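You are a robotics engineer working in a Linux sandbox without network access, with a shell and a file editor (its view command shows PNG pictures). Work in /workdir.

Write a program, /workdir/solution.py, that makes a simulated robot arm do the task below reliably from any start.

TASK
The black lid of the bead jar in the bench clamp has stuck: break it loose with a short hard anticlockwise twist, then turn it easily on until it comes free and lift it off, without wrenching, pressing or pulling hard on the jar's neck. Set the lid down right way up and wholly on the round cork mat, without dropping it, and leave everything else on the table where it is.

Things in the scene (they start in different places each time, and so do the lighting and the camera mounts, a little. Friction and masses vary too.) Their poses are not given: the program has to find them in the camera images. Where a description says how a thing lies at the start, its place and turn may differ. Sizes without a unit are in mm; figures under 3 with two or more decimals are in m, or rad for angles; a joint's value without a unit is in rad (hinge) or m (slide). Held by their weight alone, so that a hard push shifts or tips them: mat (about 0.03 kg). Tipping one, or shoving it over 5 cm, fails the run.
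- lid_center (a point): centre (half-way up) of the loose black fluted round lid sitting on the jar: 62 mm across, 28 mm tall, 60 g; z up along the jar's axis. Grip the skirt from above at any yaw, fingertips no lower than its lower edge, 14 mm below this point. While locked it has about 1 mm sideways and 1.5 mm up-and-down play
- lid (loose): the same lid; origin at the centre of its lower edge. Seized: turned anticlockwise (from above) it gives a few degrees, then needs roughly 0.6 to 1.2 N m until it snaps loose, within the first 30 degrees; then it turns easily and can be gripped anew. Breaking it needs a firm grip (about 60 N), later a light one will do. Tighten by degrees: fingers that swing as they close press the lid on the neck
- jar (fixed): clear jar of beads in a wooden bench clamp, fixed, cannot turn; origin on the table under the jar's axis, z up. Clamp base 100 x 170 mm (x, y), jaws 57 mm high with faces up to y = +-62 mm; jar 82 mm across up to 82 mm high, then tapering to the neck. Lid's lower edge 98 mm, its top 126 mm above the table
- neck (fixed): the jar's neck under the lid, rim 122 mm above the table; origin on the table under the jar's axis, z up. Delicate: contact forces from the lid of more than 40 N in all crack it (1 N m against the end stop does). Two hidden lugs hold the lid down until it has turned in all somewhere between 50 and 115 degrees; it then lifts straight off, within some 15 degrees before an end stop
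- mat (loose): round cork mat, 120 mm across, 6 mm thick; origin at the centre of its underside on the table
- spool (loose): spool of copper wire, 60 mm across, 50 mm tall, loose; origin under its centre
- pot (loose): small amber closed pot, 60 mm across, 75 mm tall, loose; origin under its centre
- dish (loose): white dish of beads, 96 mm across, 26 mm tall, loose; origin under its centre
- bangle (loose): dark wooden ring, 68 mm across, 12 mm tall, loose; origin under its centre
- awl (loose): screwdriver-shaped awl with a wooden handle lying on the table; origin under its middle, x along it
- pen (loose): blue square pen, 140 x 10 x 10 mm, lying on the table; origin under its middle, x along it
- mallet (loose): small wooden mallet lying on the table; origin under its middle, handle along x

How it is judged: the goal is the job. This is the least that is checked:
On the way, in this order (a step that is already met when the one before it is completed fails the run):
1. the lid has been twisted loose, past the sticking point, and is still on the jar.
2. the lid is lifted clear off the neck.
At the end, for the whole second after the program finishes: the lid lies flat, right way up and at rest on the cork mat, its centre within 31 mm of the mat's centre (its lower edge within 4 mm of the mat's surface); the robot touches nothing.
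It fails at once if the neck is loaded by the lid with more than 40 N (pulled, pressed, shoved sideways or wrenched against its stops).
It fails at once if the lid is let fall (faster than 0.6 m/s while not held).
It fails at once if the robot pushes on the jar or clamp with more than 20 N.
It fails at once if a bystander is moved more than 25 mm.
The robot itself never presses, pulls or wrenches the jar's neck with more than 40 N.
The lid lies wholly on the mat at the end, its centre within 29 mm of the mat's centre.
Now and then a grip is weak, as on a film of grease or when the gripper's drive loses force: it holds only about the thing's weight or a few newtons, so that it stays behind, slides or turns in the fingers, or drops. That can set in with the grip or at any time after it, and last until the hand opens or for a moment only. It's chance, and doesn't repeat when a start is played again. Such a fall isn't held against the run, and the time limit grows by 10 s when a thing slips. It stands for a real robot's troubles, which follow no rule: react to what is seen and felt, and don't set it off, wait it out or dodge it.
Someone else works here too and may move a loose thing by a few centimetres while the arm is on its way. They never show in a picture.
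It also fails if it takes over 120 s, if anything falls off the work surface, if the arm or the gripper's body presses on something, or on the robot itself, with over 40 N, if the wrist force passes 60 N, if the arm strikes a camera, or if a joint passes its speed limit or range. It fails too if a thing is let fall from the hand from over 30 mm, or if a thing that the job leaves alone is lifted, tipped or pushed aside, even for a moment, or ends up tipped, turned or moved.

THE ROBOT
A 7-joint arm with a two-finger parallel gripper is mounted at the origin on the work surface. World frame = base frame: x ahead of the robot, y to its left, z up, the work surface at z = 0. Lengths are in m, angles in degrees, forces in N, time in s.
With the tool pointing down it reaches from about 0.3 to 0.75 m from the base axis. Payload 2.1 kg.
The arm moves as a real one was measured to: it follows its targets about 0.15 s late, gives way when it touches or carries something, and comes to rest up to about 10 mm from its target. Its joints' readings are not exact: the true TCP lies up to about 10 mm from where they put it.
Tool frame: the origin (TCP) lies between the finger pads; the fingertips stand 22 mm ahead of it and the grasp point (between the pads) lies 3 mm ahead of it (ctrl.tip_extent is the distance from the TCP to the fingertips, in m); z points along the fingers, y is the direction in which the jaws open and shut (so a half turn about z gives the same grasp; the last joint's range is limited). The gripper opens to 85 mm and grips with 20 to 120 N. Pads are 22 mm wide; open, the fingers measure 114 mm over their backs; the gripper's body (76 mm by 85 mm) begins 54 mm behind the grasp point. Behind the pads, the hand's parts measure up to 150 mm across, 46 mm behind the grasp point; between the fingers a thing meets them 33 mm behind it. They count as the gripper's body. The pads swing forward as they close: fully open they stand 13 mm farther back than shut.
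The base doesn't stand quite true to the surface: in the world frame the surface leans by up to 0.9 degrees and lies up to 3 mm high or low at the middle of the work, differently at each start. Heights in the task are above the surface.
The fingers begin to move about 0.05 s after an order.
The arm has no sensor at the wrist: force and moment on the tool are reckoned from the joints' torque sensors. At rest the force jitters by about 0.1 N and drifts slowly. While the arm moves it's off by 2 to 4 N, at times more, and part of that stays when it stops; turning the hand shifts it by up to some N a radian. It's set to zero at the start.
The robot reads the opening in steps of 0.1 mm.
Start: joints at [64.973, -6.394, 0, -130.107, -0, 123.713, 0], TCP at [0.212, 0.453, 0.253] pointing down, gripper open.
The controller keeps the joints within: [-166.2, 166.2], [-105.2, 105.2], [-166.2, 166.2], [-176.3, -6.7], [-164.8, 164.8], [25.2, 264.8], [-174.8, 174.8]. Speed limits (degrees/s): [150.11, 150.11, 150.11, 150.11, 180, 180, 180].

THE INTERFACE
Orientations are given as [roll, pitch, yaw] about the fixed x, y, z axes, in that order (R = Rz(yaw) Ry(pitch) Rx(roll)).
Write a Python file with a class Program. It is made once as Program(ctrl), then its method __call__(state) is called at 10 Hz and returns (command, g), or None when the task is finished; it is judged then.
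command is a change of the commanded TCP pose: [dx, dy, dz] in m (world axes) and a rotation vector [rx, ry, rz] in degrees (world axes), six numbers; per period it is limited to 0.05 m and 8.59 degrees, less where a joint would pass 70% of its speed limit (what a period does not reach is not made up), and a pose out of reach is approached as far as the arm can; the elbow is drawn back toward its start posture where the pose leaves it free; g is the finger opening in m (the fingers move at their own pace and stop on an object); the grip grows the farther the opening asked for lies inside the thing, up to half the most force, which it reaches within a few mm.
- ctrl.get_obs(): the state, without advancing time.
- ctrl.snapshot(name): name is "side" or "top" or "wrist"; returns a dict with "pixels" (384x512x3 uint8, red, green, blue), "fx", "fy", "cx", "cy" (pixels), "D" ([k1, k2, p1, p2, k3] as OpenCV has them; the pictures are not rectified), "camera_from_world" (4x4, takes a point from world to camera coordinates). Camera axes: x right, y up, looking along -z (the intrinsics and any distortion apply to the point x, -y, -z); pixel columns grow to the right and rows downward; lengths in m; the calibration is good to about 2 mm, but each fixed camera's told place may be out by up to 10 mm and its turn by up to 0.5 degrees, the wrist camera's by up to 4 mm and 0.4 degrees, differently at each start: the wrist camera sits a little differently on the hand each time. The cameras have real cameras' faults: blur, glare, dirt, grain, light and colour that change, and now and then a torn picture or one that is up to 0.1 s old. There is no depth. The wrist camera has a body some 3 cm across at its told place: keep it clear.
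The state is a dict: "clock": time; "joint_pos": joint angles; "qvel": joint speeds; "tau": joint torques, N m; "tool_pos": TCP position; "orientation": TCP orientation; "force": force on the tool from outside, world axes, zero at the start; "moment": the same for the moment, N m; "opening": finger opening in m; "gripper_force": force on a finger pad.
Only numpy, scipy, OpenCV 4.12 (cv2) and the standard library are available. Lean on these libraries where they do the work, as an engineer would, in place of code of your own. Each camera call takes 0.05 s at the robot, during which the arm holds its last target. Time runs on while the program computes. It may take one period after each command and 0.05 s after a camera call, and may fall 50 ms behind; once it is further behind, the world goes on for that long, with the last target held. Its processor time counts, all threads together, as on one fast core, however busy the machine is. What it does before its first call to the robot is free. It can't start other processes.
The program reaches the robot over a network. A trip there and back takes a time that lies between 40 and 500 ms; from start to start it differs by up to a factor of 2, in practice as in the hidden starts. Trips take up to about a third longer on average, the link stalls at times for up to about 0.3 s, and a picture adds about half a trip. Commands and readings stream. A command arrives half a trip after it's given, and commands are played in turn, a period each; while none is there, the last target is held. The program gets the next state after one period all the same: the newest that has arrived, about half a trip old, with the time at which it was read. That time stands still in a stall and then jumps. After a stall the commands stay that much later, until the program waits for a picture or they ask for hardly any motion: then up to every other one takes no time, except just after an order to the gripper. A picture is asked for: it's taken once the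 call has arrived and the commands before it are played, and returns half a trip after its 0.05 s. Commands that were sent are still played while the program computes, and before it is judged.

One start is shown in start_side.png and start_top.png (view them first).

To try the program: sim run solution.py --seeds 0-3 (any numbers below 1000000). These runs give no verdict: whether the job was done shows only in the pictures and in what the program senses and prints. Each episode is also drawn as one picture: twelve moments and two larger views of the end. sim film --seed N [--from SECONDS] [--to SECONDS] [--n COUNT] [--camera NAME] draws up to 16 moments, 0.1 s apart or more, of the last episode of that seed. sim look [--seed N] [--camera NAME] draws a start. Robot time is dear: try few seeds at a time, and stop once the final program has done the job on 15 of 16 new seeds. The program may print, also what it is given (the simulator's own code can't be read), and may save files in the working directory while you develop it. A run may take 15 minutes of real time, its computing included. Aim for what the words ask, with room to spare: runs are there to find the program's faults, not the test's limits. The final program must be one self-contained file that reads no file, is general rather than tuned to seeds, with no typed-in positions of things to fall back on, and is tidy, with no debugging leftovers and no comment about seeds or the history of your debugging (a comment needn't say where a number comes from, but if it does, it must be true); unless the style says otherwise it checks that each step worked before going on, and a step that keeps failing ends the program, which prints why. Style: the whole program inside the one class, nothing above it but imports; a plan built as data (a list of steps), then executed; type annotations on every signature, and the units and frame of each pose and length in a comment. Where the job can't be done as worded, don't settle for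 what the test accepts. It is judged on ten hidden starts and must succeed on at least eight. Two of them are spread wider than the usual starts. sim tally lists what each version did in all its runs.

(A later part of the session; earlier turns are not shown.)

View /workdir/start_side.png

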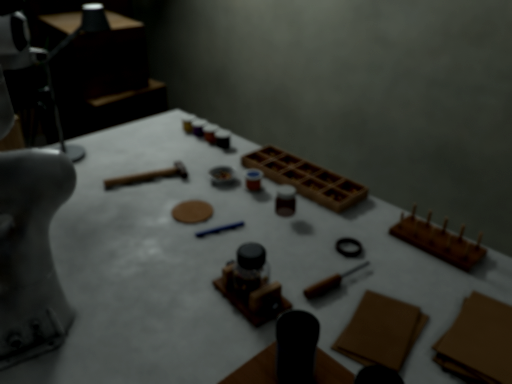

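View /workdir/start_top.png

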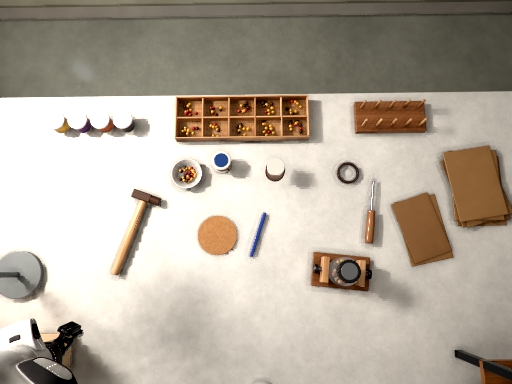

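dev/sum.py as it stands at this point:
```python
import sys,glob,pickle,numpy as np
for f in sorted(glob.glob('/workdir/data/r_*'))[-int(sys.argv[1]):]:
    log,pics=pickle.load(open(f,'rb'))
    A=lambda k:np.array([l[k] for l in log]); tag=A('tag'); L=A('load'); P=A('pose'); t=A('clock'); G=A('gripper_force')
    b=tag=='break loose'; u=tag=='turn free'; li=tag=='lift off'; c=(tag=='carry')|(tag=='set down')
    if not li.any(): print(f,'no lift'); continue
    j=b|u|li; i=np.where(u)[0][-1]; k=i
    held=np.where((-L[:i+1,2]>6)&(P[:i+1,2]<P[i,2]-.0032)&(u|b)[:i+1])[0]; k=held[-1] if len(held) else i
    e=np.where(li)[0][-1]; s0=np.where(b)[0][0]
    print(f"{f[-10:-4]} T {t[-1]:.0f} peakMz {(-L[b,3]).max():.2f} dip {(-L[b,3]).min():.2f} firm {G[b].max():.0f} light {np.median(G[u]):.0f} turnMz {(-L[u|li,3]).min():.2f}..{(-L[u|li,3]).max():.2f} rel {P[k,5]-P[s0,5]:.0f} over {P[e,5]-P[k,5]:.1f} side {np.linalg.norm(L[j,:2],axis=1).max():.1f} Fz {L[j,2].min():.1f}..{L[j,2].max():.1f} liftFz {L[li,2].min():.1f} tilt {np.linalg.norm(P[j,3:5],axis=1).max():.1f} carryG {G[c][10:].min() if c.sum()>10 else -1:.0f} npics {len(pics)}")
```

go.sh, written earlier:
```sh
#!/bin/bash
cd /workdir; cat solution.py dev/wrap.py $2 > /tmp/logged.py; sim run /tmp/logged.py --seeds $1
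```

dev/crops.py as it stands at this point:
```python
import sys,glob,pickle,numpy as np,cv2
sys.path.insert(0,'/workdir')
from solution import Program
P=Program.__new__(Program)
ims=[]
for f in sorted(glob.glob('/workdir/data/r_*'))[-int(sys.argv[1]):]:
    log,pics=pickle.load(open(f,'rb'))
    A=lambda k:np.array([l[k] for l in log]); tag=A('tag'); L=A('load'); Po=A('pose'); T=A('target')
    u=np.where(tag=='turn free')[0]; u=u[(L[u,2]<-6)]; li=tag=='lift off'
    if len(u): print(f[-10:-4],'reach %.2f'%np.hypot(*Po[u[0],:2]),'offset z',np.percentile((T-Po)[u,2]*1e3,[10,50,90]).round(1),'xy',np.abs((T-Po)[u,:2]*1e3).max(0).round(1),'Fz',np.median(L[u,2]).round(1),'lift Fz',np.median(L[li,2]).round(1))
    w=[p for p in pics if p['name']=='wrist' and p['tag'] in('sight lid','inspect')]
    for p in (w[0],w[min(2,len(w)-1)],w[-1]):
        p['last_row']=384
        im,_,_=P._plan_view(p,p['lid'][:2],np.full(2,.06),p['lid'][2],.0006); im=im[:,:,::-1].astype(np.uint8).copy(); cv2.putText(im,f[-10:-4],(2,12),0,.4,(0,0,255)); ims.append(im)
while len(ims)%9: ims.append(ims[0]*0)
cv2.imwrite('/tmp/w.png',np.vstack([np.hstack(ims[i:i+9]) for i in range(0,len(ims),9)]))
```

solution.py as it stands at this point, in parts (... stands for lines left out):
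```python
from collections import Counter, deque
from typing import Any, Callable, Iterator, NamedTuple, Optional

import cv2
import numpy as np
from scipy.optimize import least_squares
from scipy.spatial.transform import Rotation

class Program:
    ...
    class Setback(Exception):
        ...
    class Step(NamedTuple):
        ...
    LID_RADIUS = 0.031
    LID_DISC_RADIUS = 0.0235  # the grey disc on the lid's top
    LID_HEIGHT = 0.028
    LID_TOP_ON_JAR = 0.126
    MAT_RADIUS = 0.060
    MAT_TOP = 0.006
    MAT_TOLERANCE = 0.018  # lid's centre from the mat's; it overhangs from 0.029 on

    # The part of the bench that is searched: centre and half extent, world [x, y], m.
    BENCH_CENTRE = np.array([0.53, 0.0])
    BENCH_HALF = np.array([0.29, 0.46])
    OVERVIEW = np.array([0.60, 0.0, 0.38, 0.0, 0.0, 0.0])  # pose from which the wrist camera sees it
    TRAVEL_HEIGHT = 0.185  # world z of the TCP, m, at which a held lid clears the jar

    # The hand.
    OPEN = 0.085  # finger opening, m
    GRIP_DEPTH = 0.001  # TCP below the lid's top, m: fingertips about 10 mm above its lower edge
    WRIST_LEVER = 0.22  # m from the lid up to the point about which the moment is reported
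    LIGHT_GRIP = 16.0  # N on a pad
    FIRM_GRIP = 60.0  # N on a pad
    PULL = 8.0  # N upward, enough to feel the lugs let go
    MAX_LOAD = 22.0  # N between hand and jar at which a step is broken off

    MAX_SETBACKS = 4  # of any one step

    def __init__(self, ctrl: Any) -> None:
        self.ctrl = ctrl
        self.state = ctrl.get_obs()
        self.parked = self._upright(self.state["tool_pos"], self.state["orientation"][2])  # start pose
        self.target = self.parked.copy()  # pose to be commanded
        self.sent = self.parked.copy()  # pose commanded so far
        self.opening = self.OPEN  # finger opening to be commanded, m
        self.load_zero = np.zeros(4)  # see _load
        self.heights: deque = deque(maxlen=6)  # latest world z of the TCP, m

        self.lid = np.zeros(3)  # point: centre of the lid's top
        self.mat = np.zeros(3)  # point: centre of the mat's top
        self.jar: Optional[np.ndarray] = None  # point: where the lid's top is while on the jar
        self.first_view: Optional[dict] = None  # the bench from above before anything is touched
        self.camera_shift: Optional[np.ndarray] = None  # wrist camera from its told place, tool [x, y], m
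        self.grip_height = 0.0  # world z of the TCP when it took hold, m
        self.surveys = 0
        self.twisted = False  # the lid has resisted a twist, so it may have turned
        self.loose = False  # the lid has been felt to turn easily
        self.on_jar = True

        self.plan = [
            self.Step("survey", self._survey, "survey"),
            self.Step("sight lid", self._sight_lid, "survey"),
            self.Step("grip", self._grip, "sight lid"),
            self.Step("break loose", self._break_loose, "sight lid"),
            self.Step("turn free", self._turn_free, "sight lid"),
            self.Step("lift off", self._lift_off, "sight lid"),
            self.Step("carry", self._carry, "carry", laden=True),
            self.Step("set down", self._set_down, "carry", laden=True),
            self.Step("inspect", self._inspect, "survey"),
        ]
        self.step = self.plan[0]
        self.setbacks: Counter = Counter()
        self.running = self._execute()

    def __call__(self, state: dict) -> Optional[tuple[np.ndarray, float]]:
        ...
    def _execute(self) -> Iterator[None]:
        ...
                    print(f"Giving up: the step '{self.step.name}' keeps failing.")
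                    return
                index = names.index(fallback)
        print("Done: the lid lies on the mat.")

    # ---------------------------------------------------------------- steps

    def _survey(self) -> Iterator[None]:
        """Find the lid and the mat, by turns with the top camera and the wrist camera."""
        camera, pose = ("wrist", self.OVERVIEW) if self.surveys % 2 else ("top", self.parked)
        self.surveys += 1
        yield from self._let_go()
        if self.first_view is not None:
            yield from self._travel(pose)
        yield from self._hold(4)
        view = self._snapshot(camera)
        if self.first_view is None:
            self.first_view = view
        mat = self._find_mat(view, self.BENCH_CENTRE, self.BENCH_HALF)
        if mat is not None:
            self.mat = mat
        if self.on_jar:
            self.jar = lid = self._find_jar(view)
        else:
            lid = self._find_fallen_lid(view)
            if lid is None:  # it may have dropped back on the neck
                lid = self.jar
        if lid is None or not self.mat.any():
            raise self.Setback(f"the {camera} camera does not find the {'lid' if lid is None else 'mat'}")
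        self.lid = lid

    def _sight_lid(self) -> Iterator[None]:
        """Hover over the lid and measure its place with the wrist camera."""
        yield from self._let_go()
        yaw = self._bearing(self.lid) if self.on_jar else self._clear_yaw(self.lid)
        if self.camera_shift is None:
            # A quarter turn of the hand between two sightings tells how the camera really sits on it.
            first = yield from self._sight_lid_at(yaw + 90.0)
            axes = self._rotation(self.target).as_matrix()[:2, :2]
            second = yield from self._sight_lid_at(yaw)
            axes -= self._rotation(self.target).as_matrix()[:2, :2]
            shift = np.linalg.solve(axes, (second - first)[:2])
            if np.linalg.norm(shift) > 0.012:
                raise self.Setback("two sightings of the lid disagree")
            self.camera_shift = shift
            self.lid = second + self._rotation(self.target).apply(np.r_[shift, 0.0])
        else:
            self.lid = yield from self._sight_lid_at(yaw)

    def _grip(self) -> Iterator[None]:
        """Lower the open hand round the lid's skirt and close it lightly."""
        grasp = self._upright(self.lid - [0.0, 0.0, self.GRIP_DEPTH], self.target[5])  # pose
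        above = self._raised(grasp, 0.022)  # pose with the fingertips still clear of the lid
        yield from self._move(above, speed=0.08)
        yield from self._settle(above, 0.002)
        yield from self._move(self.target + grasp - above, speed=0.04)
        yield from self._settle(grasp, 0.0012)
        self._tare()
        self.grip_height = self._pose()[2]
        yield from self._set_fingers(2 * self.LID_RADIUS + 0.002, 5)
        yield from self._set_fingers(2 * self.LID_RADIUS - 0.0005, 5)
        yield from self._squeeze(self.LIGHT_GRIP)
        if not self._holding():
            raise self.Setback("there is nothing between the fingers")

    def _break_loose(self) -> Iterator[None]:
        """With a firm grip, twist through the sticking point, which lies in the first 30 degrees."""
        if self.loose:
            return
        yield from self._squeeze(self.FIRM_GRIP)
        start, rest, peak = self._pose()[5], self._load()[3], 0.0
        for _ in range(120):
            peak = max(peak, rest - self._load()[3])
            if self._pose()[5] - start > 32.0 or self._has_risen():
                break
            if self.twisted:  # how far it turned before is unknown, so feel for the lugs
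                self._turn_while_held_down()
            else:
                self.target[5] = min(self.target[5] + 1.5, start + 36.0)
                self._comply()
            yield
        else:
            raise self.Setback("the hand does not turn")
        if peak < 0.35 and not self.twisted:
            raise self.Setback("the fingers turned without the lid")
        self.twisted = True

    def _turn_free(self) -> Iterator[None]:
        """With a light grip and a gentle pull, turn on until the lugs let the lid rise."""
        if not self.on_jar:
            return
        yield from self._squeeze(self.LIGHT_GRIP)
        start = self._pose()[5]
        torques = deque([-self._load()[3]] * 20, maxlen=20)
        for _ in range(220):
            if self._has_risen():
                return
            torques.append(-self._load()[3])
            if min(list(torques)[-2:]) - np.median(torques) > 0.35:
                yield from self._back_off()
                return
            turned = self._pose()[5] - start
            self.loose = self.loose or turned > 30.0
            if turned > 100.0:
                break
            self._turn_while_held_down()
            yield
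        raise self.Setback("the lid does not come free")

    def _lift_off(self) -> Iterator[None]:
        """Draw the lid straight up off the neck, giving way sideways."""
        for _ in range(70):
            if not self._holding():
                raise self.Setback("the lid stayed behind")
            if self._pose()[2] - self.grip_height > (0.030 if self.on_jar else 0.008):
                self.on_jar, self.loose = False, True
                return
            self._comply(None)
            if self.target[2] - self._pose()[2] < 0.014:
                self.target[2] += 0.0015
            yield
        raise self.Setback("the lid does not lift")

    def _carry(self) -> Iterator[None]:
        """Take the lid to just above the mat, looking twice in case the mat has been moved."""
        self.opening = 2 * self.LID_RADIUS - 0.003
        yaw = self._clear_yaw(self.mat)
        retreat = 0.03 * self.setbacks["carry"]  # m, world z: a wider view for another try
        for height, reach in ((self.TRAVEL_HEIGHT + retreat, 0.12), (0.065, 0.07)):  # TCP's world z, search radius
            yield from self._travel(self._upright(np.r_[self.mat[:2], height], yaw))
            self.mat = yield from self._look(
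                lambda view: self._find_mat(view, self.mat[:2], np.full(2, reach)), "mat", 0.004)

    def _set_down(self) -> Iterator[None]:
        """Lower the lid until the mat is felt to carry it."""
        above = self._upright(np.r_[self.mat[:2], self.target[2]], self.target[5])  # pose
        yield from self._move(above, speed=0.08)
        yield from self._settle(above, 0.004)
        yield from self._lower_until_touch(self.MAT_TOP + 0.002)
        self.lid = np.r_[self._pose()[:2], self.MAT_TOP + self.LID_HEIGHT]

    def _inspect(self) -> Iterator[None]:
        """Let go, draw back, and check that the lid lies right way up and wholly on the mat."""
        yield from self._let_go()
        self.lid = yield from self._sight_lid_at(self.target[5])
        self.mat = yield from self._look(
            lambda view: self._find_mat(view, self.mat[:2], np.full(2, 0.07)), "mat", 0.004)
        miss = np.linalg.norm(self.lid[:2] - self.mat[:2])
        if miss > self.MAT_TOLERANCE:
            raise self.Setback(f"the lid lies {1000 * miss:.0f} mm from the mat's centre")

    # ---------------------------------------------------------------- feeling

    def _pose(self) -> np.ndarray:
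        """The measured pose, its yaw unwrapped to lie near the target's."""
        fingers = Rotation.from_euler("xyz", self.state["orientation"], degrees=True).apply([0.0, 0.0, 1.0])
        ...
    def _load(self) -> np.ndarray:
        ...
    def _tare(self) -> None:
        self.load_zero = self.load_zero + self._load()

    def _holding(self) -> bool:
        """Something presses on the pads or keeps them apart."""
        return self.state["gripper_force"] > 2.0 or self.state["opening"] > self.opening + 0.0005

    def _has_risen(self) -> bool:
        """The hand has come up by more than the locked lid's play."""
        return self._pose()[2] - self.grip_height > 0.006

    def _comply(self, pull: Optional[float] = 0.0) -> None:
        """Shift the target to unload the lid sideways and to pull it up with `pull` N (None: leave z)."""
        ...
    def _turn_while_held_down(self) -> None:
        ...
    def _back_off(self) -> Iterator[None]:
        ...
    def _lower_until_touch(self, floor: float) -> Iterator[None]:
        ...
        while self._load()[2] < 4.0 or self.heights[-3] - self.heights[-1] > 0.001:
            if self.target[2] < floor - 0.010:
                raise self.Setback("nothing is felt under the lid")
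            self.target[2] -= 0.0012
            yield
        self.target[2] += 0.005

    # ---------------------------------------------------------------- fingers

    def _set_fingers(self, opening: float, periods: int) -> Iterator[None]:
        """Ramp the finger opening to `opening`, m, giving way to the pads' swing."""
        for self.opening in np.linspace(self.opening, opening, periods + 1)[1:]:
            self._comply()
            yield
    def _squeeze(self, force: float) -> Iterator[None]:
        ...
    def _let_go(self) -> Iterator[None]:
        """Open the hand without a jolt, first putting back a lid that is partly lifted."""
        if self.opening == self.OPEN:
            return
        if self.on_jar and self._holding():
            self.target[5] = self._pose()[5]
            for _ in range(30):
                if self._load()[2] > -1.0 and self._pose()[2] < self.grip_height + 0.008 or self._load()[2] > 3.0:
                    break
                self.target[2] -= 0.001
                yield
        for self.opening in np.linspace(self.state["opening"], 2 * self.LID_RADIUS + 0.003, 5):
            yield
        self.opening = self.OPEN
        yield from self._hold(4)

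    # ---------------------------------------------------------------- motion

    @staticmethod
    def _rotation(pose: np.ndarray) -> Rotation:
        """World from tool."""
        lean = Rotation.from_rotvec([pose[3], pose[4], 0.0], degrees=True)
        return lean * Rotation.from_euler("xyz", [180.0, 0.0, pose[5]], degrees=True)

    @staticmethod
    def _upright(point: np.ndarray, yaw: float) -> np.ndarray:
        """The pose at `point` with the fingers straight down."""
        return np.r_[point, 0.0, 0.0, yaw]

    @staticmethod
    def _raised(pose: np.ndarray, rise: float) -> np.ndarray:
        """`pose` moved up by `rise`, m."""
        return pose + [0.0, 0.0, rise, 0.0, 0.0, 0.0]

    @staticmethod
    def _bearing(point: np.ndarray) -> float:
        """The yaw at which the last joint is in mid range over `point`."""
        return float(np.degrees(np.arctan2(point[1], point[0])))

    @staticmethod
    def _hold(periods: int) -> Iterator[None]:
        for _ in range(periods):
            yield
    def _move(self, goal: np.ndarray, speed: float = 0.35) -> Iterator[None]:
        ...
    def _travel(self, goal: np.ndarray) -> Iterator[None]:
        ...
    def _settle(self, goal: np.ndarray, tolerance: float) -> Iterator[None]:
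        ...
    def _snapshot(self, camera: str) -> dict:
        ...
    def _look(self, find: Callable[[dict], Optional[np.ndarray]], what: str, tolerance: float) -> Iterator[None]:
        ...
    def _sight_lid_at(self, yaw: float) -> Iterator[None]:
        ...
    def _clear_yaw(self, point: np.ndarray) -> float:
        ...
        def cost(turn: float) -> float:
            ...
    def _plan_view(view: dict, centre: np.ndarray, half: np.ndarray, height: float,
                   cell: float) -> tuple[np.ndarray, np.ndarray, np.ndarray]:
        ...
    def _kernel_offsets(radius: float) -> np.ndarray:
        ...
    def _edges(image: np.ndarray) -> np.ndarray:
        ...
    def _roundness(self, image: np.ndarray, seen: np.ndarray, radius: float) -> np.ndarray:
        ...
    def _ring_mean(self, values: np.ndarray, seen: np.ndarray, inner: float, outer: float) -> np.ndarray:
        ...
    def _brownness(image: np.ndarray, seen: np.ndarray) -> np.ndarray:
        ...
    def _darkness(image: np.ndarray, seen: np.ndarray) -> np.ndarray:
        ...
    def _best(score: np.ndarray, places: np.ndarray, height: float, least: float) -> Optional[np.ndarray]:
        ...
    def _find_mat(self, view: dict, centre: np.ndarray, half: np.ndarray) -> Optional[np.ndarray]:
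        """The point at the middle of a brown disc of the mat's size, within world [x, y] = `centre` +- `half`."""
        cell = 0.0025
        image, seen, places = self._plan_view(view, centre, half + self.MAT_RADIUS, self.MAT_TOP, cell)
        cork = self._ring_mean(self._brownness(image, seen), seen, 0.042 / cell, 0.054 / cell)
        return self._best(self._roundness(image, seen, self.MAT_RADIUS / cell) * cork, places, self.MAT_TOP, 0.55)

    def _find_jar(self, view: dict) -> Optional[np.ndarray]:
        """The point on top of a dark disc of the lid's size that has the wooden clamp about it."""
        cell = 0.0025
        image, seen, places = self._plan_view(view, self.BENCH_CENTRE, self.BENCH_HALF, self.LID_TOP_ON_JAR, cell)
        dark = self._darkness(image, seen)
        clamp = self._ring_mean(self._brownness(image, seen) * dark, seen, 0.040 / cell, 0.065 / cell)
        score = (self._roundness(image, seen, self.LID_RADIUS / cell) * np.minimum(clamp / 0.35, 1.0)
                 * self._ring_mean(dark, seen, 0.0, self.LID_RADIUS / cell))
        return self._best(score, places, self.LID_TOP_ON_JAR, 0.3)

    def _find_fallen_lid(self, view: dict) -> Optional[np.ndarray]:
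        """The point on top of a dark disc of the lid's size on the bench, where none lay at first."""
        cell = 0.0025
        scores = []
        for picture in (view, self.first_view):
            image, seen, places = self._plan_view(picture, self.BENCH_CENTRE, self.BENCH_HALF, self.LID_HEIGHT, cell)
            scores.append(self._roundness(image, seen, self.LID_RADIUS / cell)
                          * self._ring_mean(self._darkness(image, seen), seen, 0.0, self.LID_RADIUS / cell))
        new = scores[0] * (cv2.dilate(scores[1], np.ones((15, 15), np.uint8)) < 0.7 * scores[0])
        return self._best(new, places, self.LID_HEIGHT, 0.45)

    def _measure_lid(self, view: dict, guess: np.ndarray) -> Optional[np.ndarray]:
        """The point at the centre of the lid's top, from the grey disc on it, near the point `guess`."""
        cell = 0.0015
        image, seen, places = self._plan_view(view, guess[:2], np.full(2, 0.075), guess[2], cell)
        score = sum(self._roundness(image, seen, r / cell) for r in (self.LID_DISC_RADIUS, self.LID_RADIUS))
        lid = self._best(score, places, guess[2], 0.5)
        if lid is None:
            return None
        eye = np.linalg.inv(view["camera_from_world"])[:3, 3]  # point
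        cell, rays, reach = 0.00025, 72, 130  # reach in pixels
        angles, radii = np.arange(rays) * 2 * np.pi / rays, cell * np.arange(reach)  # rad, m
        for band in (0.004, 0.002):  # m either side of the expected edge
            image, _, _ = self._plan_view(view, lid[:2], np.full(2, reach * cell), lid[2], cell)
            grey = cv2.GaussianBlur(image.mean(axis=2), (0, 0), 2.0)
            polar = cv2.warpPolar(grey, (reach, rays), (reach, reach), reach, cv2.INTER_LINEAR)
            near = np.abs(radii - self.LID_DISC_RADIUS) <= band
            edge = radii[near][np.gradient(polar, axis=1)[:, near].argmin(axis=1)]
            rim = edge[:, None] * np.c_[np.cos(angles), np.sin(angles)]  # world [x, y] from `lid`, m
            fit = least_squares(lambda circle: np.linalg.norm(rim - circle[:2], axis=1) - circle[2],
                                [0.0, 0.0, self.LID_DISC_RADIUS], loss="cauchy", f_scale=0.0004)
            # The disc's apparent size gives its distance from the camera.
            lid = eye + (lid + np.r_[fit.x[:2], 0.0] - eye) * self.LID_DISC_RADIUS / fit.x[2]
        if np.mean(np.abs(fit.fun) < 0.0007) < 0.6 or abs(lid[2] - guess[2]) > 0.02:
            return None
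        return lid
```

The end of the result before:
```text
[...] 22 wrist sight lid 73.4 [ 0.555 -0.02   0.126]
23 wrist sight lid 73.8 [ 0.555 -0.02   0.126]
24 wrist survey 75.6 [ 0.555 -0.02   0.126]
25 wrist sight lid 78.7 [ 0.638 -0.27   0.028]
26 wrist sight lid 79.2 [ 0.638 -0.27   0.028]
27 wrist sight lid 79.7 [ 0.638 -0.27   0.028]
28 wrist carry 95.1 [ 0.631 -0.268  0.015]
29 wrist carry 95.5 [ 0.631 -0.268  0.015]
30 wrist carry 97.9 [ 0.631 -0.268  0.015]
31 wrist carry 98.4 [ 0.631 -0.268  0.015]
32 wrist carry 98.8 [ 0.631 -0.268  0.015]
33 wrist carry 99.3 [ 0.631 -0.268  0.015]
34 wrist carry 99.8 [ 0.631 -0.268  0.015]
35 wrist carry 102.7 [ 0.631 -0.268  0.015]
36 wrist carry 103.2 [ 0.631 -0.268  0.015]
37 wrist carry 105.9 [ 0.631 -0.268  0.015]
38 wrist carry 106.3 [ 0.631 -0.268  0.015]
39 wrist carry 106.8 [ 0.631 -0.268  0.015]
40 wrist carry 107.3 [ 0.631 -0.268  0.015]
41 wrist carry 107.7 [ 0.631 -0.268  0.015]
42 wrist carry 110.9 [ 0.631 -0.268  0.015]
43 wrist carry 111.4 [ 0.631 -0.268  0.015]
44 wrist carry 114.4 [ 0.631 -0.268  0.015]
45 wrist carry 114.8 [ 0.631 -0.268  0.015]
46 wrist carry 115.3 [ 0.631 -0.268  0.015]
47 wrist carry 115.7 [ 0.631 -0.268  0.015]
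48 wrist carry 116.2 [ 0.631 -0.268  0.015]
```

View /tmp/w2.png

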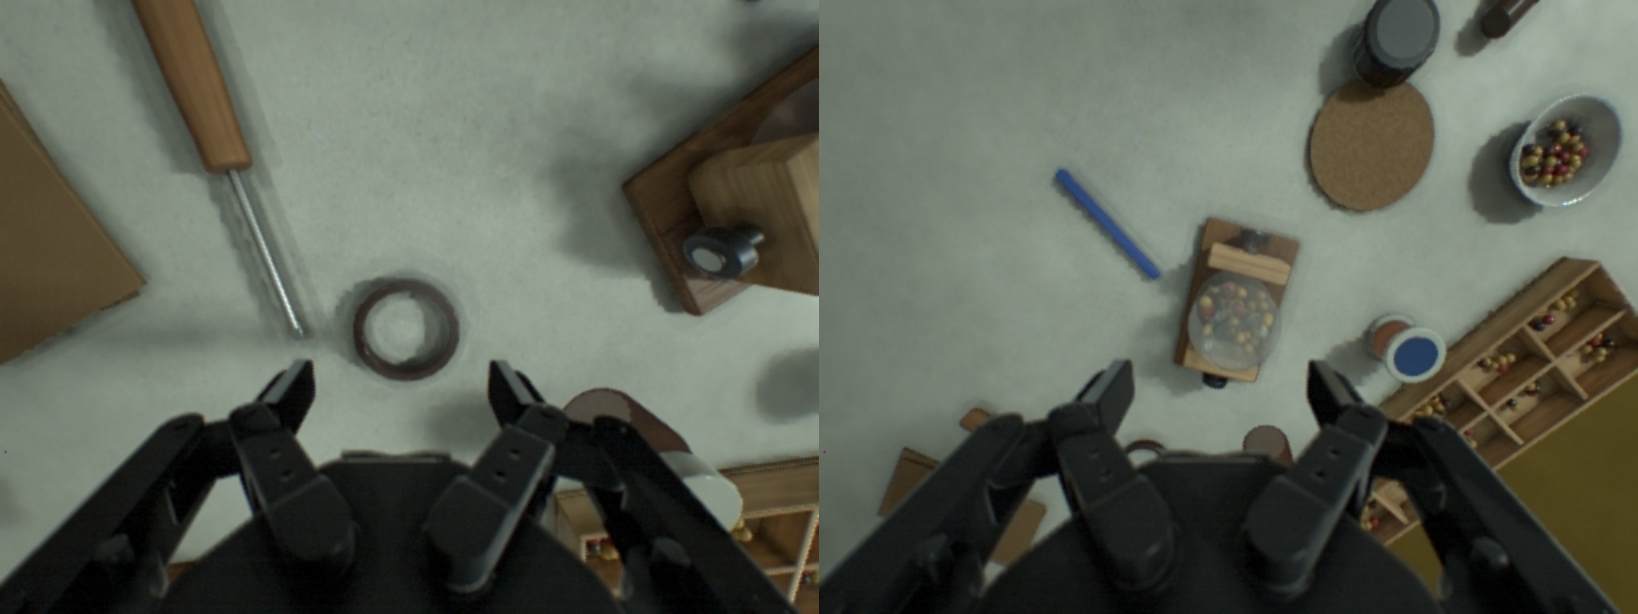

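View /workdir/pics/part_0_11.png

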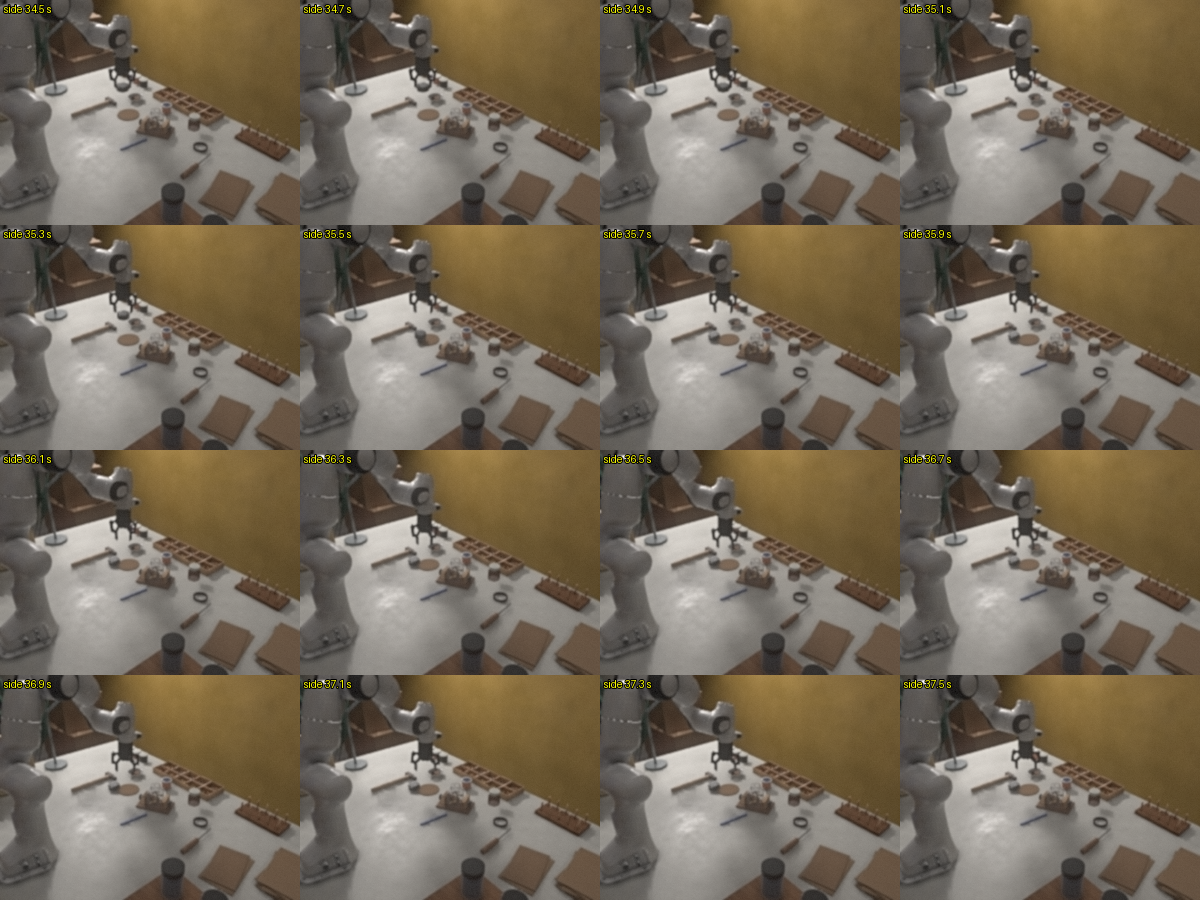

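```bash
cd /workdir; python3 - <<'E'
s=open('solution.py').read()
def rep(a,b,n=1):
    global s
    assert s.count(a)==n,(a,s.count(a)); s=s.replace(a,b)
def between(a,b,new):
    global s
    i=s.index(a); j=s.index(b,i); s=s[:i]+new+s[j:]
rep('''    PULL = 8.0  # N upward, enough to feel the lugs let go
''','''    PULL_LEAD = 0.014  # m of target above the TCP: the soft arm then pulls with some 5 to 10 N
''')
rep('''        self.twisted = False  # the lid has resisted a twist, so it may have turned
        self.loose = False  # the lid has been felt to turn easily
        self.on_jar = True
''','''        self.twisted = False  # a twist has been tried, so the lid may have turned
        self.loose = False  # the lid has been felt to turn easily
''')
rep('''        if self.on_jar:
            self.jar = lid = self._find_jar(view)
        else:
            lid = self._find_fallen_lid(view)
            if lid is None:  # it may have dropped back on the neck
                lid = self.jar
''','''        if not self.twisted:
            self.jar = self._find_jar(view)
        lid = self._find_fallen_lid(view) if self.twisted else None
        if lid is None:
            lid = self.jar
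''')
rep("if self.on_jar else self._clear_yaw","if self._on_jar() else self._clear_yaw")
rep('''        if not self._holding():
            raise self.Setback("there is nothing between the fingers")
''','''        if not self._holding() or abs(self.state["opening"] - 2 * self.LID_RADIUS) > 0.0025:
            raise self.Setback("the lid is not between the fingers")
''')
between('    def _break_loose','    def _carry','''    def _break_loose(self) -> Iterator[None]:
        """With a firm grip, twist through the sticking point, which lies in the first 30 degrees."""
        if self.loose or not self._on_jar():
            return
        yield from self._squeeze(self.FIRM_GRIP)
        if self.twisted:  # how far it has turned already is unknown, so feel for the lugs all the way
            yield from self._turn_under_pull(35.0, np.inf)
            return
        self.twisted = True
        start, rest, peak = self._pose()[5], self._load()[3], 0.0
        for _ in range(40):
            peak = max(peak, rest - self._load()[3])
            if self._pose()[5] - start > 32.0:
                break
            self.target[5] = min(self.target[5] + 1.5, start + 36.0)
            self._comply()
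            yield
        if peak < 0.35:
            raise self.Setback("the fingers turned without the lid")

    def _turn_free(self) -> Iterator[None]:
        """With a light grip, turn on until the lugs let the lid rise."""
        if not self._on_jar() or self._has_risen():
            return
        yield from self._squeeze(self.LIGHT_GRIP)
        start = self._pose()[5]
        yield from self._turn_under_pull(100.0, 0.45)
        self.loose = self._pose()[5] - start > 30.0
        if not self._has_risen():
            self.loose = False
            raise self.Setback("the lid does not come free")

    def _lift_off(self) -> Iterator[None]:
        """Draw the lid straight up until it is clear, giving way sideways."""
        clear = self.grip_height + (0.030 if self._on_jar() else 0.008)  # world z of the TCP, m
        for _ in range(60):
            if not self._holding():
                raise self.Setback("the lid stayed behind")
            if self._pose()[2] > clear:
                self.loose = True
                return
            self._comply(pull=True)
            yield
        raise self.Setback("the lid does not lift")

''')
between('    def _carry','    def _inspect','''    def _carry(self) -> Iterator[None]:
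        """Take the lid to just above the mat, looking twice in case the mat has been moved."""
        self.opening = 2 * self.LID_RADIUS - 0.003
        yaw = self._clear_yaw(self.mat)
        past = 0.022 * np.array([np.cos(np.radians(yaw)), np.sin(np.radians(yaw))])  # world [x, y], m: unhides the mat
        retreat = 0.03 * self.setbacks["carry"]  # m up: a wider view for another try
        for height, reach in ((self.TRAVEL_HEIGHT, 0.12), (0.07, 0.07)):  # TCP's world z and search range, m
            yield from self._travel(self._upright(np.r_[self.mat[:2] + past, height + retreat], yaw))
            self.mat = yield from self._look(
                lambda view: self._find_mat(view, self.mat[:2], np.full(2, reach)), "mat", 0.004)

    def _set_down(self) -> Iterator[None]:
        """Lower the lid until the mat is felt to carry it."""
        above = self._upright(self.mat + [0.0, 0.0, 0.055], self.target[5])  # pose
        yield from self._move(above, speed=0.08)
        yield from self._settle(above, 0.004)
        self._tare()
        while self._load()[2] < 4.0 or self.heights[-3] - self.heights[-1] > 0.001:
            if self.target[2] < self.MAT_TOP - 0.010:
                raise self.Setback("nothing is felt under the lid")
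            self.target[2] -= 0.0012
            yield
        if self._pose()[2] > above[2] - 0.008:
            raise self.Setback("the lid is stopped too high above the mat")
        self.target[2] += 0.005
        self.lid = np.r_[self._pose()[:2], self.MAT_TOP + self.LID_HEIGHT]

''')
between('    def _has_risen','    # ---------------------------------------------------------------- fingers','''    def _on_jar(self) -> bool:
        """The lid was last seen at the height of the jar's neck."""
        return self.lid[2] > self.LID_TOP_ON_JAR - self.LID_HEIGHT

    def _has_risen(self) -> bool:
        """The hand has come up by more than the locked lid's play."""
        return self._pose()[2] - self.grip_height > 0.006

    def _comply(self, pull: bool = False) -> None:
        """Shift the target a little to take the load off the lid, but for a gentle pull up if asked."""
        load, pose = self._load(), self._pose()
        if np.linalg.norm(load[:3]) > self.MAX_LOAD:
            raise self.Setback("the load on the lid is too high")
        lead = self.target[:3] - pose[:3]  # world frame, m
        wanted = np.clip(lead + 0.00008 * load[:3], -0.007, 0.007)  # bounded, as the force readings drift
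        if pull:
            wanted[2] = self.PULL_LEAD
        self.target[:3] += np.clip(wanted - lead, -0.0008, [0.0008, 0.0008, 0.0015])
        self.target[3:5] -= 0.06 * (self.target[3:5] + pose[3:5])

    def _pull(self, periods: int) -> Iterator[None]:
        """Pull gently without turning, long enough for a free lid to rise."""
        for _ in range(periods):
            if self._has_risen():
                return
            self._comply(pull=True)
            yield

    def _turn_under_pull(self, most: float, max_torque: float) -> Iterator[None]:
        """Turn anticlockwise by up to `most` degrees, or until the lid rises or resists with `max_torque`, N m.

        The turn is slow and goes on only while the lugs hold the lid down, so it halts short of the end stop.
        """
        yield from self._pull(18)
        start = self._pose()[5]
        torques = deque([-self._load()[3]] * 20, maxlen=20)  # N m; their median follows the reading's drift
        for _ in range(int(2.2 * most)):
            if self._has_risen() or self._pose()[5] - start > most:
                return
            torques.append(-self._load()[3])
            if min(list(torques)[-3:]) - np.median(torques) > max_torque:
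                self.target[5] = self._pose()[5] - 5.0
                yield from self._pull(25)
                return
            if self.heights[-1] - self.heights[0] < 0.0006 and self.target[5] - self._pose()[5] < 6.5:
                self.target[5] += 0.8
            self._comply(pull=True)
            yield

''')
between('        if self.on_jar and self._holding():','        self.opening = self.OPEN\n        yield from self._hold(4)','''        while self._on_jar() and self._holding() and self.target[2] > self.grip_height and self._load()[2] < 4.0:
            self.target[2] -= 0.0015
            yield
        self.target = self._upright(np.r_[self._pose()[:2], self.target[2]], self._pose()[5])
        for self.opening in np.linspace(self.state["opening"], 2 * self.LID_RADIUS + 0.003, 5):
            yield
''')
between('    @staticmethod\n    def _brownness','    @staticmethod\n    def _best','''    @staticmethod
    def _warmth(image: np.ndarray, seen: np.ndarray) -> np.ndarray:
        """0 where a pixel has the bench's hue, 1 or more where it is clearly browner, negative where bluer."""
        smooth = cv2.GaussianBlur(image, (0, 0), 1.5) + 8.0
        warmth = np.log(smooth[..., 0] / smooth[..., 2])
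        return (warmth - np.quantile(warmth[seen > 0], 0.35)) / 0.12

    @staticmethod
    def _darkness(image: np.ndarray, seen: np.ndarray, full: float) -> np.ndarray:
        """0 where a pixel is as bright as the bench, rising to 1 where it is darker by the share `full`."""
        grey = image.mean(axis=2)
        return np.clip((1.0 - grey / np.median(grey[seen > 0])) / full, 0.0, 1.0)

''')
rep("self._ring_mean(self._brownness(image, seen), seen","self._ring_mean(self._warmth(image, seen).clip(0.0, 1.0), seen")
rep("dark = self._darkness(image, seen)","dark = self._darkness(image, seen, 0.15)")
rep("self._brownness(image, seen) * dark","self._warmth(image, seen).clip(0.0, 1.0) * dark")
between('    def _find_fallen_lid','    def _measure_lid','''    def _find_fallen_lid(self, view: dict) -> Optional[np.ndarray]:
        """The point on top of a dark grey disc of the lid's size on the bench, where nothing round lay at first."""
        cell = 0.0025
        area = (self.BENCH_CENTRE, self.BENCH_HALF, self.LID_HEIGHT, cell)
        image, seen, places = self._plan_view(self.first_view, *area)
        round_before = cv2.dilate(self._roundness(image, seen, self.LID_RADIUS / cell), np.ones((13, 13), np.uint8))
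        free = (round_before < 0.7) & (np.linalg.norm(places - self.jar[:2], axis=2) > 0.075)
        image, seen, _ = self._plan_view(view, *area)
        grey = self._darkness(image, seen, 0.3) * np.clip(3.0 - np.abs(self._warmth(image, seen)), 0.0, 1.0)
        score = self._lid_outline(image, seen, cell) * self._ring_mean(grey, seen, 0.0, 0.018 / cell)
        return self._best(score * free, places, self.LID_HEIGHT, 0.45)

    def _lid_outline(self, image: np.ndarray, seen: np.ndarray, cell: float) -> np.ndarray:
        """How well, up to 1, the edges about each pixel follow the lid's rim and the disc within it."""
        return sum(self._roundness(image, seen, radius / cell) for radius in (self.LID_DISC_RADIUS, self.LID_RADIUS)) / 2

''')
rep('''        score = sum(self._roundness(image, seen, r / cell) for r in (self.LID_DISC_RADIUS, self.LID_RADIUS))
        lid = self._best(score, places, guess[2], 0.5)
''','''        lid = self._best(self._lid_outline(image, seen, cell), places, guess[2], 0.25)
''')
open('solution.py','w').write(s)
E
cat > dev/detfall.py <<'E'
import pickle,glob,numpy as np,cv2,sys
sys.path.insert(0,'/workdir')
from solution import Program
P=Program.__new__(Program)
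def best(score,places,h,least):
    _,b,_,(c,r)=cv2.minMaxLoc(score); s2=score.copy(); s2[np.linalg.norm(places-places[r,c],axis=2)<.04]=0
    P.last=(round(b,2),round(float(s2.max()),2),places[r,c].round(3),places[np.unravel_index(s2.argmax(),s2.shape)].round(3)); return Program._best(score,places,h,least)
P._best=best
for f in sorted(glob.glob('data/r_*')):
    log,pics=pickle.load(open(f,'rb'))
    for p in pics: p['last_row']=384 if p['name']=='top' else p['cy']+(0 if p['tag']=='carry' else 35)
    P.first_view=pics[0]; P.jar=P._find_jar(pics[0])
    for p in pics[1:]:
        if p['tag']=='survey':
            P._find_fallen_lid(p); a=P.last; P._find_mat(p,P.BENCH_CENTRE,P.BENCH_HALF); print(f[-10:-4],p['name'],'lid',a,'mat',P.last[:3])
    o=[]
    for p in pics:
        if p['tag'] in('carry','inspect'): P._find_mat(p,p['mat'][:2],np.full(2,.07)); o.append(P.last[0])
    l=[]
    for p in pics:
        if p['tag'] in('sight lid','inspect'): r=P._measure_lid(p,p['lid']); l.append(P.last[0] if r is not None else -P.last[0])
    print('   ',f[-10:-4],'mat',o[:8],'lid',l[:10])
E
python3 dev/detfall.py
```

```text
    032920 mat [0.95, 0.87, 0.92] lid [0.73, 0.77, 0.74]
    455552 mat [0.91, 0.91, 0.86, 0.86, 0.87, 0.87, 0.87, 0.87] lid [0.84, 0.85, 0.74, 0.74, 0.75, 0.76, 0.77, 0.76]
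    520104 mat [0.95, 0.94, 0.91, 0.89, 0.87, 0.89, 0.89, 0.9] lid [0.62, 0.61, 0.61, 0.63, 0.62, 0.61, 0.69, 0.7]
    520105 mat [0.94, 0.94, 0.8, 0.8, 0.87, 0.87, 0.87, 0.87] lid [0.77, 0.76, 0.55, 0.55, 0.63, 0.63, 0.66, 0.66]
    520110 mat [0.96, 0.96, 0.9, 0.9, 0.95, 0.95, 0.95, 0.95] lid [0.75, 0.74, 0.58, 0.58, 0.75, 0.75, 0.77, 0.78]
    520159 mat [0.93, 0.93, 0.69, 0.68, 0.8, 0.8, 0.8, 0.8] lid [0.74, 0.76, 0.57, 0.57, 0.71, 0.71, 0.71, 0.71]
    607249 mat [0.95, 0.94, 0.85, 0.86, 0.89, 0.89, 0.89, 0.89] lid [0.84, 0.83, 0.75, 0.75, 0.83, 0.83, 0.81, 0.81, 0.78, 0.78]
679272 wrist lid (0.76, 0.59, array([0.683, 0.225]), array([ 0.72 , -0.005])) mat (0.74, 0.46, array([0.638, 0.172]))
    679272 mat [0.85, 0.92, 0.92, 0.65, 0.64, 0.86, 0.86, 0.86] lid [0.86, 0.85, 0.71, 0.72, -0.8, -0.8, -0.79, 0.79, 0.72, 0.73]
679378 wrist lid (0.78, 0.64, array([0.515, 0.238]), array([ 0.72, -0.22])) mat (0.76, 0.51, array([0.565, 0.17 ]))
679378 top lid (0.5, 0.25, array([0.703, 0.025]), array([ 0.433, -0.35 ])) mat (0.59, 0.41, array([0.54 , 0.185]))
679378 wrist lid (0.78, 0.61, array([0.515, 0.238]), array([ 0.722, -0.22 ])) mat (0.76, 0.51, array([0.565, 0.17 ]))
    679378 mat [0.97, 0.97, 0.68, 0.69, 0.42, 0.42, 0.42, 0.42] lid [0.74, 0.74, 0.64, 0.63, -0.8, -0.8, 0.79, 0.79, 0.78, 0.73]
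679426 wrist lid (0.85, 0.61, array([ 0.588, -0.075]), array([ 0.663, -0.015])) mat (0.86, 0.44, array([ 0.59 , -0.195]))
    679426 mat [0.9, 0.89, 0.69, 0.7, 0.77, 0.77, 0.78, 0.77] lid [0.84, 0.84, 0.8, 0.8, 0.88, 0.88, 0.65, 0.65, 0.67, 0.67]
```

```bash
cd /workdir; cat > /tmp/dbg.py <<'E'
import pickle,glob,numpy as np,cv2,sys
sys.path.insert(0,'/workdir')
import solution
from solution import Program
P=Program.__new__(Program)
ls=solution.least_squares
def spy(*a,**k):
    r=ls(*a,**k); print('   fit',(r.x*1e3).round(2),'in',np.mean(np.abs(r.fun)<.0007).round(2)); return r
solution.least_squares=spy
log,pics=pickle.load(open('data/r_1799214679272.pkl','rb'))
ims=[]
for p in pics:
    if p['tag']=='sight lid' and p['s']['clock']>30:
        p['last_row']=225; print(p['s']['clock'],p['lid'],P._measure_lid(p,p['lid']))
        im,_,_=P._plan_view(p,p['lid'][:2],np.full(2,.06),p['lid'][2],.0003); ims.append(np.clip(im[:,:,::-1]*1.5,0,255).astype(np.uint8))
print(ims[0].shape)
b=[]
for f in ('1799214679272','1799214679378'):
    log,pics=pickle.load(open(f'data/r_{f}.pkl','rb')); p=[p for p in pics if p['tag']=='survey'][1]; p['last_row']=225
    im,seen,pl=P._plan_view(p,P.BENCH_CENTRE,P.BENCH_HALF,.028,.0023); b.append(np.swapaxes((im*(.5+.5*seen[...,None]))[:,:,::-1],0,1).astype(np.uint8))
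b=np.hstack(b); a=np.hstack(ims[:2]); cv2.imwrite('/tmp/w.png',np.vstack([a,b[:,:a.shape[1]]]))
E
python3 /tmp/dbg.py
```

View /tmp/w.png

```text
   fit [ 0.51 -0.19 24.62] in 0.61
   fit [ 0.    0.06 23.49] in 0.54
38.3583 [0.6675 0.215  0.028 ] None
   fit [ 0.5  -0.18 24.6 ] in 0.64
   fit [ 0.    0.09 23.52] in 0.6
38.875 [0.6675 0.215  0.028 ] None
   fit [ 0.53 -0.22 24.63] in 0.61
   fit [-0.000e+00 -1.000e-02  2.347e+01] in 0.54
39.3667 [0.6675 0.215  0.028 ] None
   fit [ 0.44 -0.18 24.59] in 0.62
   fit [ 0.03  0.   23.44] in 0.74
39.8333 [0.6675 0.215  0.028 ] [0.6778519  0.22887675 0.03560762]
(401, 401, 3)
```

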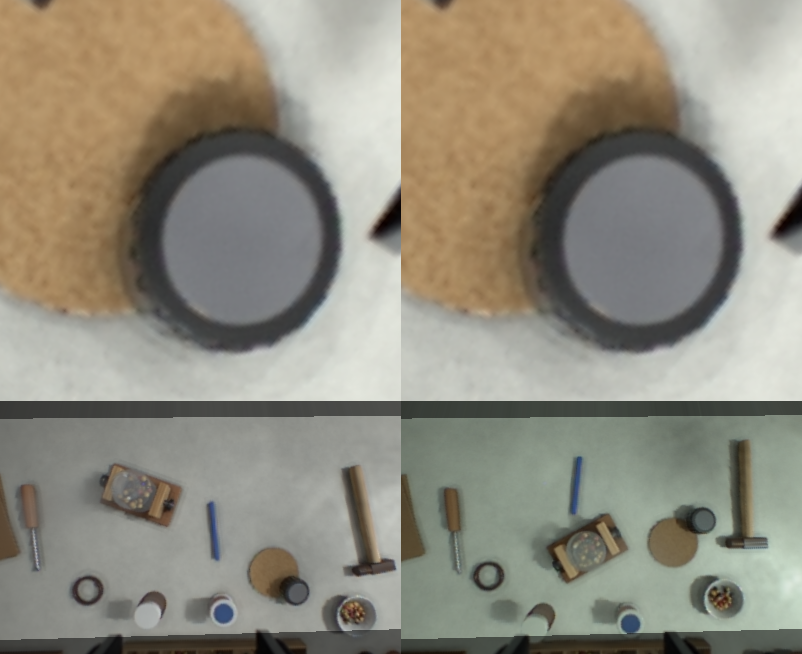

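```bash
cd /workdir; python3 - <<'E'
s=open('solution.py').read()
def rep(a,b,n=1):
    global s
    assert s.count(a)==n,(a,s.count(a)); s=s.replace(a,b)
def between(a,b,new):
    global s
    i=s.index(a); j=s.index(b,i); s=s[:i]+new+s[j:]
between('    def _survey','    def _sight_lid(','''    def _survey(self) -> Iterator[None]:
        """Find the lid and the mat: at first with the top camera, on any later try with the wrist camera."""
        if self.first_view is None:
            view = self.first_view = self._snapshot("top")
        else:
            yield from self._let_go()
            yield from self._travel(next(self.overviews))
            yield from self._hold(4)
            view = self._snapshot("wrist")
        mat = self._find_mat(view, self.BENCH_CENTRE, self.BENCH_HALF)
        if mat is not None:
            self.mat = mat
        if not self.twisted:
            self.jar = self._find_jar(view)
        if self.jar is None or not self.mat.any():
            raise self.Setback(f"the {'jar' if self.jar is None else 'mat'} is not to be seen")
        fallen = self._find_fallen_lid(view) if self.twisted else None
        self.lid = self.jar if fallen is None else fallen

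''')
rep('''    OVERVIEW = np.array([0.60, 0.0, 0.38, 0.0, 0.0, 0.0])  # pose from which the wrist camera sees it
''','''    # Poses from which the wrist camera sees over it.
    OVERVIEWS = np.array([[0.61, 0.0, 0.38, 0.0, 0.0, 0.0], [0.66, 0.06, 0.34, 0.0, 0.0, 0.0]])
''')
rep('''        self.parked = self._upright(self.state["tool_pos"], self.state["orientation"][2])  # start pose
        self.target = self.parked.copy()  # pose to be commanded
        self.sent = self.parked.copy()  # pose commanded so far
''','''        self.target = self._upright(self.state["tool_pos"], self.state["orientation"][2])  # pose to be commanded
        self.sent = self.target.copy()  # pose commanded so far
''')
rep("        self.surveys = 0\n","        self.overviews = cycle(self.OVERVIEWS)\n")
rep("from typing","from itertools import cycle\nfrom typing")
rep("self._ring_mean(grey, seen, 0.0, 0.018 / cell)\n        return self._best(score * free,","self._ring_mean(grey, seen, 0.0, 0.018 / cell)\n        return self._best(score * free * cv2.erode(seen, np.ones((21, 21), np.uint8)),")
rep("for band in (0.004, 0.002):","for band in (0.004, 0.003):")
rep("np.abs(fit.fun) < 0.0007) < 0.6","np.abs(fit.fun) < 0.0012) < 0.7")
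rep("places, guess[2], 0.25)","places, guess[2], 0.35)")
rep('f_scale=0.0004','f_scale=0.0006')
open('solution.py','w').write(s)
E
python3 dev/detfall.py | cut -c1-200
cat > dev/f_c.py <<'E'
_W=Program
class Program(_W):
    def _find_jar(s,view):
        r=super()._find_jar(view); print('  jar',r)
        return None if view is s.first_view else r
E
(echo "INJ=[('carry',12,.064)]"; cat dev/f_inj.py) > dev/f_d.py
dev/go.sh 11 dev/f_b.py; dev/go.sh 12-13 dev/f_c.py;  dev/go.sh 14-15 dev/f_d.py; python3 dev/sum.py 5
```

```text
    032920 mat [0.95, 0.87, 0.92] lid [0.73, 0.77, 0.74]
    455552 mat [0.91, 0.91, 0.86, 0.86, 0.87, 0.87, 0.87, 0.87] lid [0.84, 0.85, 0.74, 0.74, 0.75, 0.76, 0.77, 0.76]
    520104 mat [0.95, 0.94, 0.91, 0.89, 0.87, 0.89, 0.89, 0.9] lid [0.62, 0.61, 0.61, 0.63, 0.62, 0.61, 0.69, 0.7]
    520105 mat [0.94, 0.94, 0.8, 0.8, 0.87, 0.87, 0.87, 0.87] lid [0.77, 0.76, 0.55, 0.55, 0.63, 0.63, 0.66, 0.66]
    520110 mat [0.96, 0.96, 0.9, 0.9, 0.95, 0.95, 0.95, 0.95] lid [0.75, 0.74, 0.58, 0.58, 0.75, 0.75, 0.77, 0.78]
    520159 mat [0.93, 0.93, 0.69, 0.68, 0.8, 0.8, 0.8, 0.8] lid [0.74, 0.76, 0.57, 0.57, 0.71, 0.71, 0.71, 0.71]
    607249 mat [0.95, 0.94, 0.85, 0.86, 0.89, 0.89, 0.89, 0.89] lid [0.84, 0.83, 0.75, 0.75, 0.83, 0.83, 0.81, 0.81, 0.78, 0.78]
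679272 wrist lid (0.76, 0.59, array([0.683, 0.225]), array([ 0.72 , -0.005])) mat (0.74, 0.46, array([0.638, 0.172]))
    679272 mat [0.85, 0.92, 0.92, 0.65, 0.64, 0.86, 0.86, 0.86] lid [0.86, 0.85, 0.71, 0.72, 0.8, 0.8, 0.79, 0.79, 0.72, 0.73]
679378 wrist lid (0.78, 0.64, array([0.515, 0.238]), array([ 0.72, -0.22])) mat (0.76, 0.51, array([0.565, 0.17 ]))
679378 top lid (0.5, 0.25, array([0.703, 0.025]), array([ 0.433, -0.35 ])) mat (0.59, 0.41, array([0.54 , 0.185]))
679378 wrist lid (0.78, 0.61, array([0.515, 0.238]), array([ 0.722, -0.22 ])) mat (0.76, 0.51, array([0.565, 0.17 ]))
    679378 mat [0.97, 0.97, 0.68, 0.69, 0.42, 0.42, 0.42, 0.42] lid [0.74, 0.74, 0.64, 0.63, -0.8, -0.8, -0.79, 0.79, 0.78, 0.73]
679426 wrist lid (0.85, 0.61, array([ 0.588, -0.075]), array([ 0.663, -0.015])) mat (0.86, 0.44, array([ 0.59 , -0.195]))
    679426 mat [0.9, 0.89, 0.69, 0.7, 0.77, 0.77, 0.78, 0.77] lid [0.84, 0.84, 0.8, 0.8, 0.88, 0.88, 0.65, 0.65, 0.67, 0.67]
seed 11: ran (93.31 s, 0.63 s of it while the program computed)
  peaks (forces smoothed over 0.04 s; joint_speed as a share of its limit): {'wrist_N': 11.26, 'joint_speed': 0.54}
  printed:
      [7.3] grip lid [571.7 -25.8 126.3] jar [555. -20. 126.] mat [542.5 182.5   6. ] shift [-4.2  1.4]
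      inject carry 32.575
    34.0 s, carry: the lid slipped out of the hand
    42.7 s, sight lid: the wrist camera does not see the lid
    51.5 s, sight lid: the wrist camera does not see the lid
    59.6 s, sight lid: the wrist camera does not see the lid
      [65.9] grip lid [547.8 270.9  13.2] jar [555. -20. 126.] mat [565.  167.5   6. ] shift [-4.2  1.4]
      [87.5] inspect lid [554.6 178.   34. ] jar [555. -20. 126.] mat [560. 180.   6.] shift [-4.2  1.4]
    Done: the lid lies on the mat.
      log 1799214990751
seed 11 drawn, picture: /workdir/pics/film_13_11.png
1 run
seed 12: ran (57.13 s, 0.2 s of it while the program computed)
  peaks (forces smoothed over 0.04 s; joint_speed as a share of its limit): {'wrist_N': 11.81, 'joint_speed': 0.4}
  printed:
      jar [0.5725 0.1475 0.126 ]
    0.0 s, survey: the jar is not to be seen
      jar [0.5775 0.1225 0.126 ]
      [11.3] grip lid [579.8 138.  131.4] jar [577.5 122.5 126. ] mat [605. -85.   6.] shift [ 0.2 -0. ]
      [48.6] inspect lid [589.3 -76.9  34. ] jar [577.5 122.5 126. ] mat [595.  -77.5   6. ] shift [ 0.2 -0. ]
    Done: the lid lies on the mat.
      log 1799215077382
seed 13: ran (47.43 s, 0.2 s of it while the program computed)
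  peaks (forces smoothed over 0.04 s; joint_speed as a share of its limit): {'wrist_N': 8.8, 'joint_speed': 0.43}; upsets: ['mat was moved 32 mm at 6.2 s']
  printed:
      jar [ 0.515 -0.035  0.126]
    0.0 s, survey: the jar is not to be seen
      jar [ 0.51   -0.0525  0.126 ]
      [10.8] grip lid [509.7 -46.8 131.1] jar [510.  -52.5 126. ] mat [545. 150.   6.] shift [-1.3  2.3]
      [40.9] inspect lid [519.9 129.8  34. ] jar [510.  -52.5 126. ] mat [525.  131.3   6. ] shift [-1.3  2.3]
    Done: the lid lies on the mat.
      log 1799215077383
seed 12 drawn, picture: /workdir/pics/film_15_12.png
seed 13 drawn, picture: /workdir/pics/film_15_13.png
2 run
seed 14: ran (60.22 s, 0.23 s of it while the program computed)
  peaks (forces smoothed over 0.04 s; joint_speed as a share of its limit): {'wrist_N': 8.47, 'joint_speed': 0.39}
  printed:
      [6.6] grip lid [437.4  62.  128.1] jar [430.   72.5 126. ] mat [585. -60.   6.] shift [-2.8  0.7]
      inject carry 26.125
    27.2 s, carry: the lid slipped out of the hand
      [33.2] grip lid [ 653.9 -100.7   33. ] jar [430.   72.5 126. ] mat [592.5 -87.5   6. ] shift [-2.8  0.7]
      [54.3] inspect lid [587.7 -78.7  34. ] jar [430.   72.5 126. ] mat [590. -80.   6.] shift [-2.8  0.7]
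    Done: the lid lies on the mat.
      log 1799215136442
seed 15: ran (68.42 s, 0.23 s of it while the program computed)
  peaks (forces smoothed over 0.04 s; joint_speed as a share of its limit): {'wrist_N': 11.45, 'joint_speed': 0.46}
  printed:
      [6.5] grip lid [548.1 135.2 130. ] jar [540.  142.5 126. ] mat [490. -90.   6.] shift [-1.1 -3.3]
      inject carry 33.8
    34.6 s, carry: the lid slipped out of the hand
      [41.9] grip lid [462.1  10.5  29. ] jar [540.  142.5 126. ] mat [ 497.5 -117.5    6. ] shift [-1.1 -3.3]
      [62.5] inspect lid [ 490.8 -105.    34. ] jar [540.  142.5 126. ] mat [ 492.5 -105.     6. ] shift [-1.1 -3.3]
    Done: the lid lies on the mat.
      log 1799215136456
seed 14 drawn, picture: /workdir/pics/film_17_14.png
seed 15 drawn, picture: /workdir/pics/film_17_15.png
2 run
990751 T 91 peakMz 0.90 dip -0.32 firm 60 light 16 turnMz -0.08..0.17 rel 71 over 0.3 side 5.6 Fz -9.7..3.6 liftFz -2.3 tilt 0.9 carryG 0 npics 36
077382 T 55 peakMz 1.10 dip -0.18 firm 57 light 18 turnMz -0.07..0.84 rel 83 over 5.0 side 8.1 Fz -13.0..4.7 liftFz -3.1 tilt 0.8 carryG 65 npics 18
077383 T 45 peakMz 0.85 dip -1.17 firm 58 light 17 turnMz -0.99..-0.36 rel 9 over 54.7 side 7.4 Fz -11.0..5.1 liftFz -4.7 tilt 0.7 carryG 63 npics 14
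136442 T 58 peakMz 1.08 dip -0.30 firm 58 light 18 turnMz -0.02..0.35 rel 57 over -46.0 side 7.4 Fz -9.8..5.8 liftFz -3.6 tilt 0.8 carryG 0 npics 17
136456 T 67 peakMz 1.01 dip -0.44 firm 61 light 15 turnMz -0.37..0.32 rel 99 over -214.4 side 6.6 Fz -12.3..2.7 liftFz -4.3 tilt 0.8 carryG 0 npics 16
```

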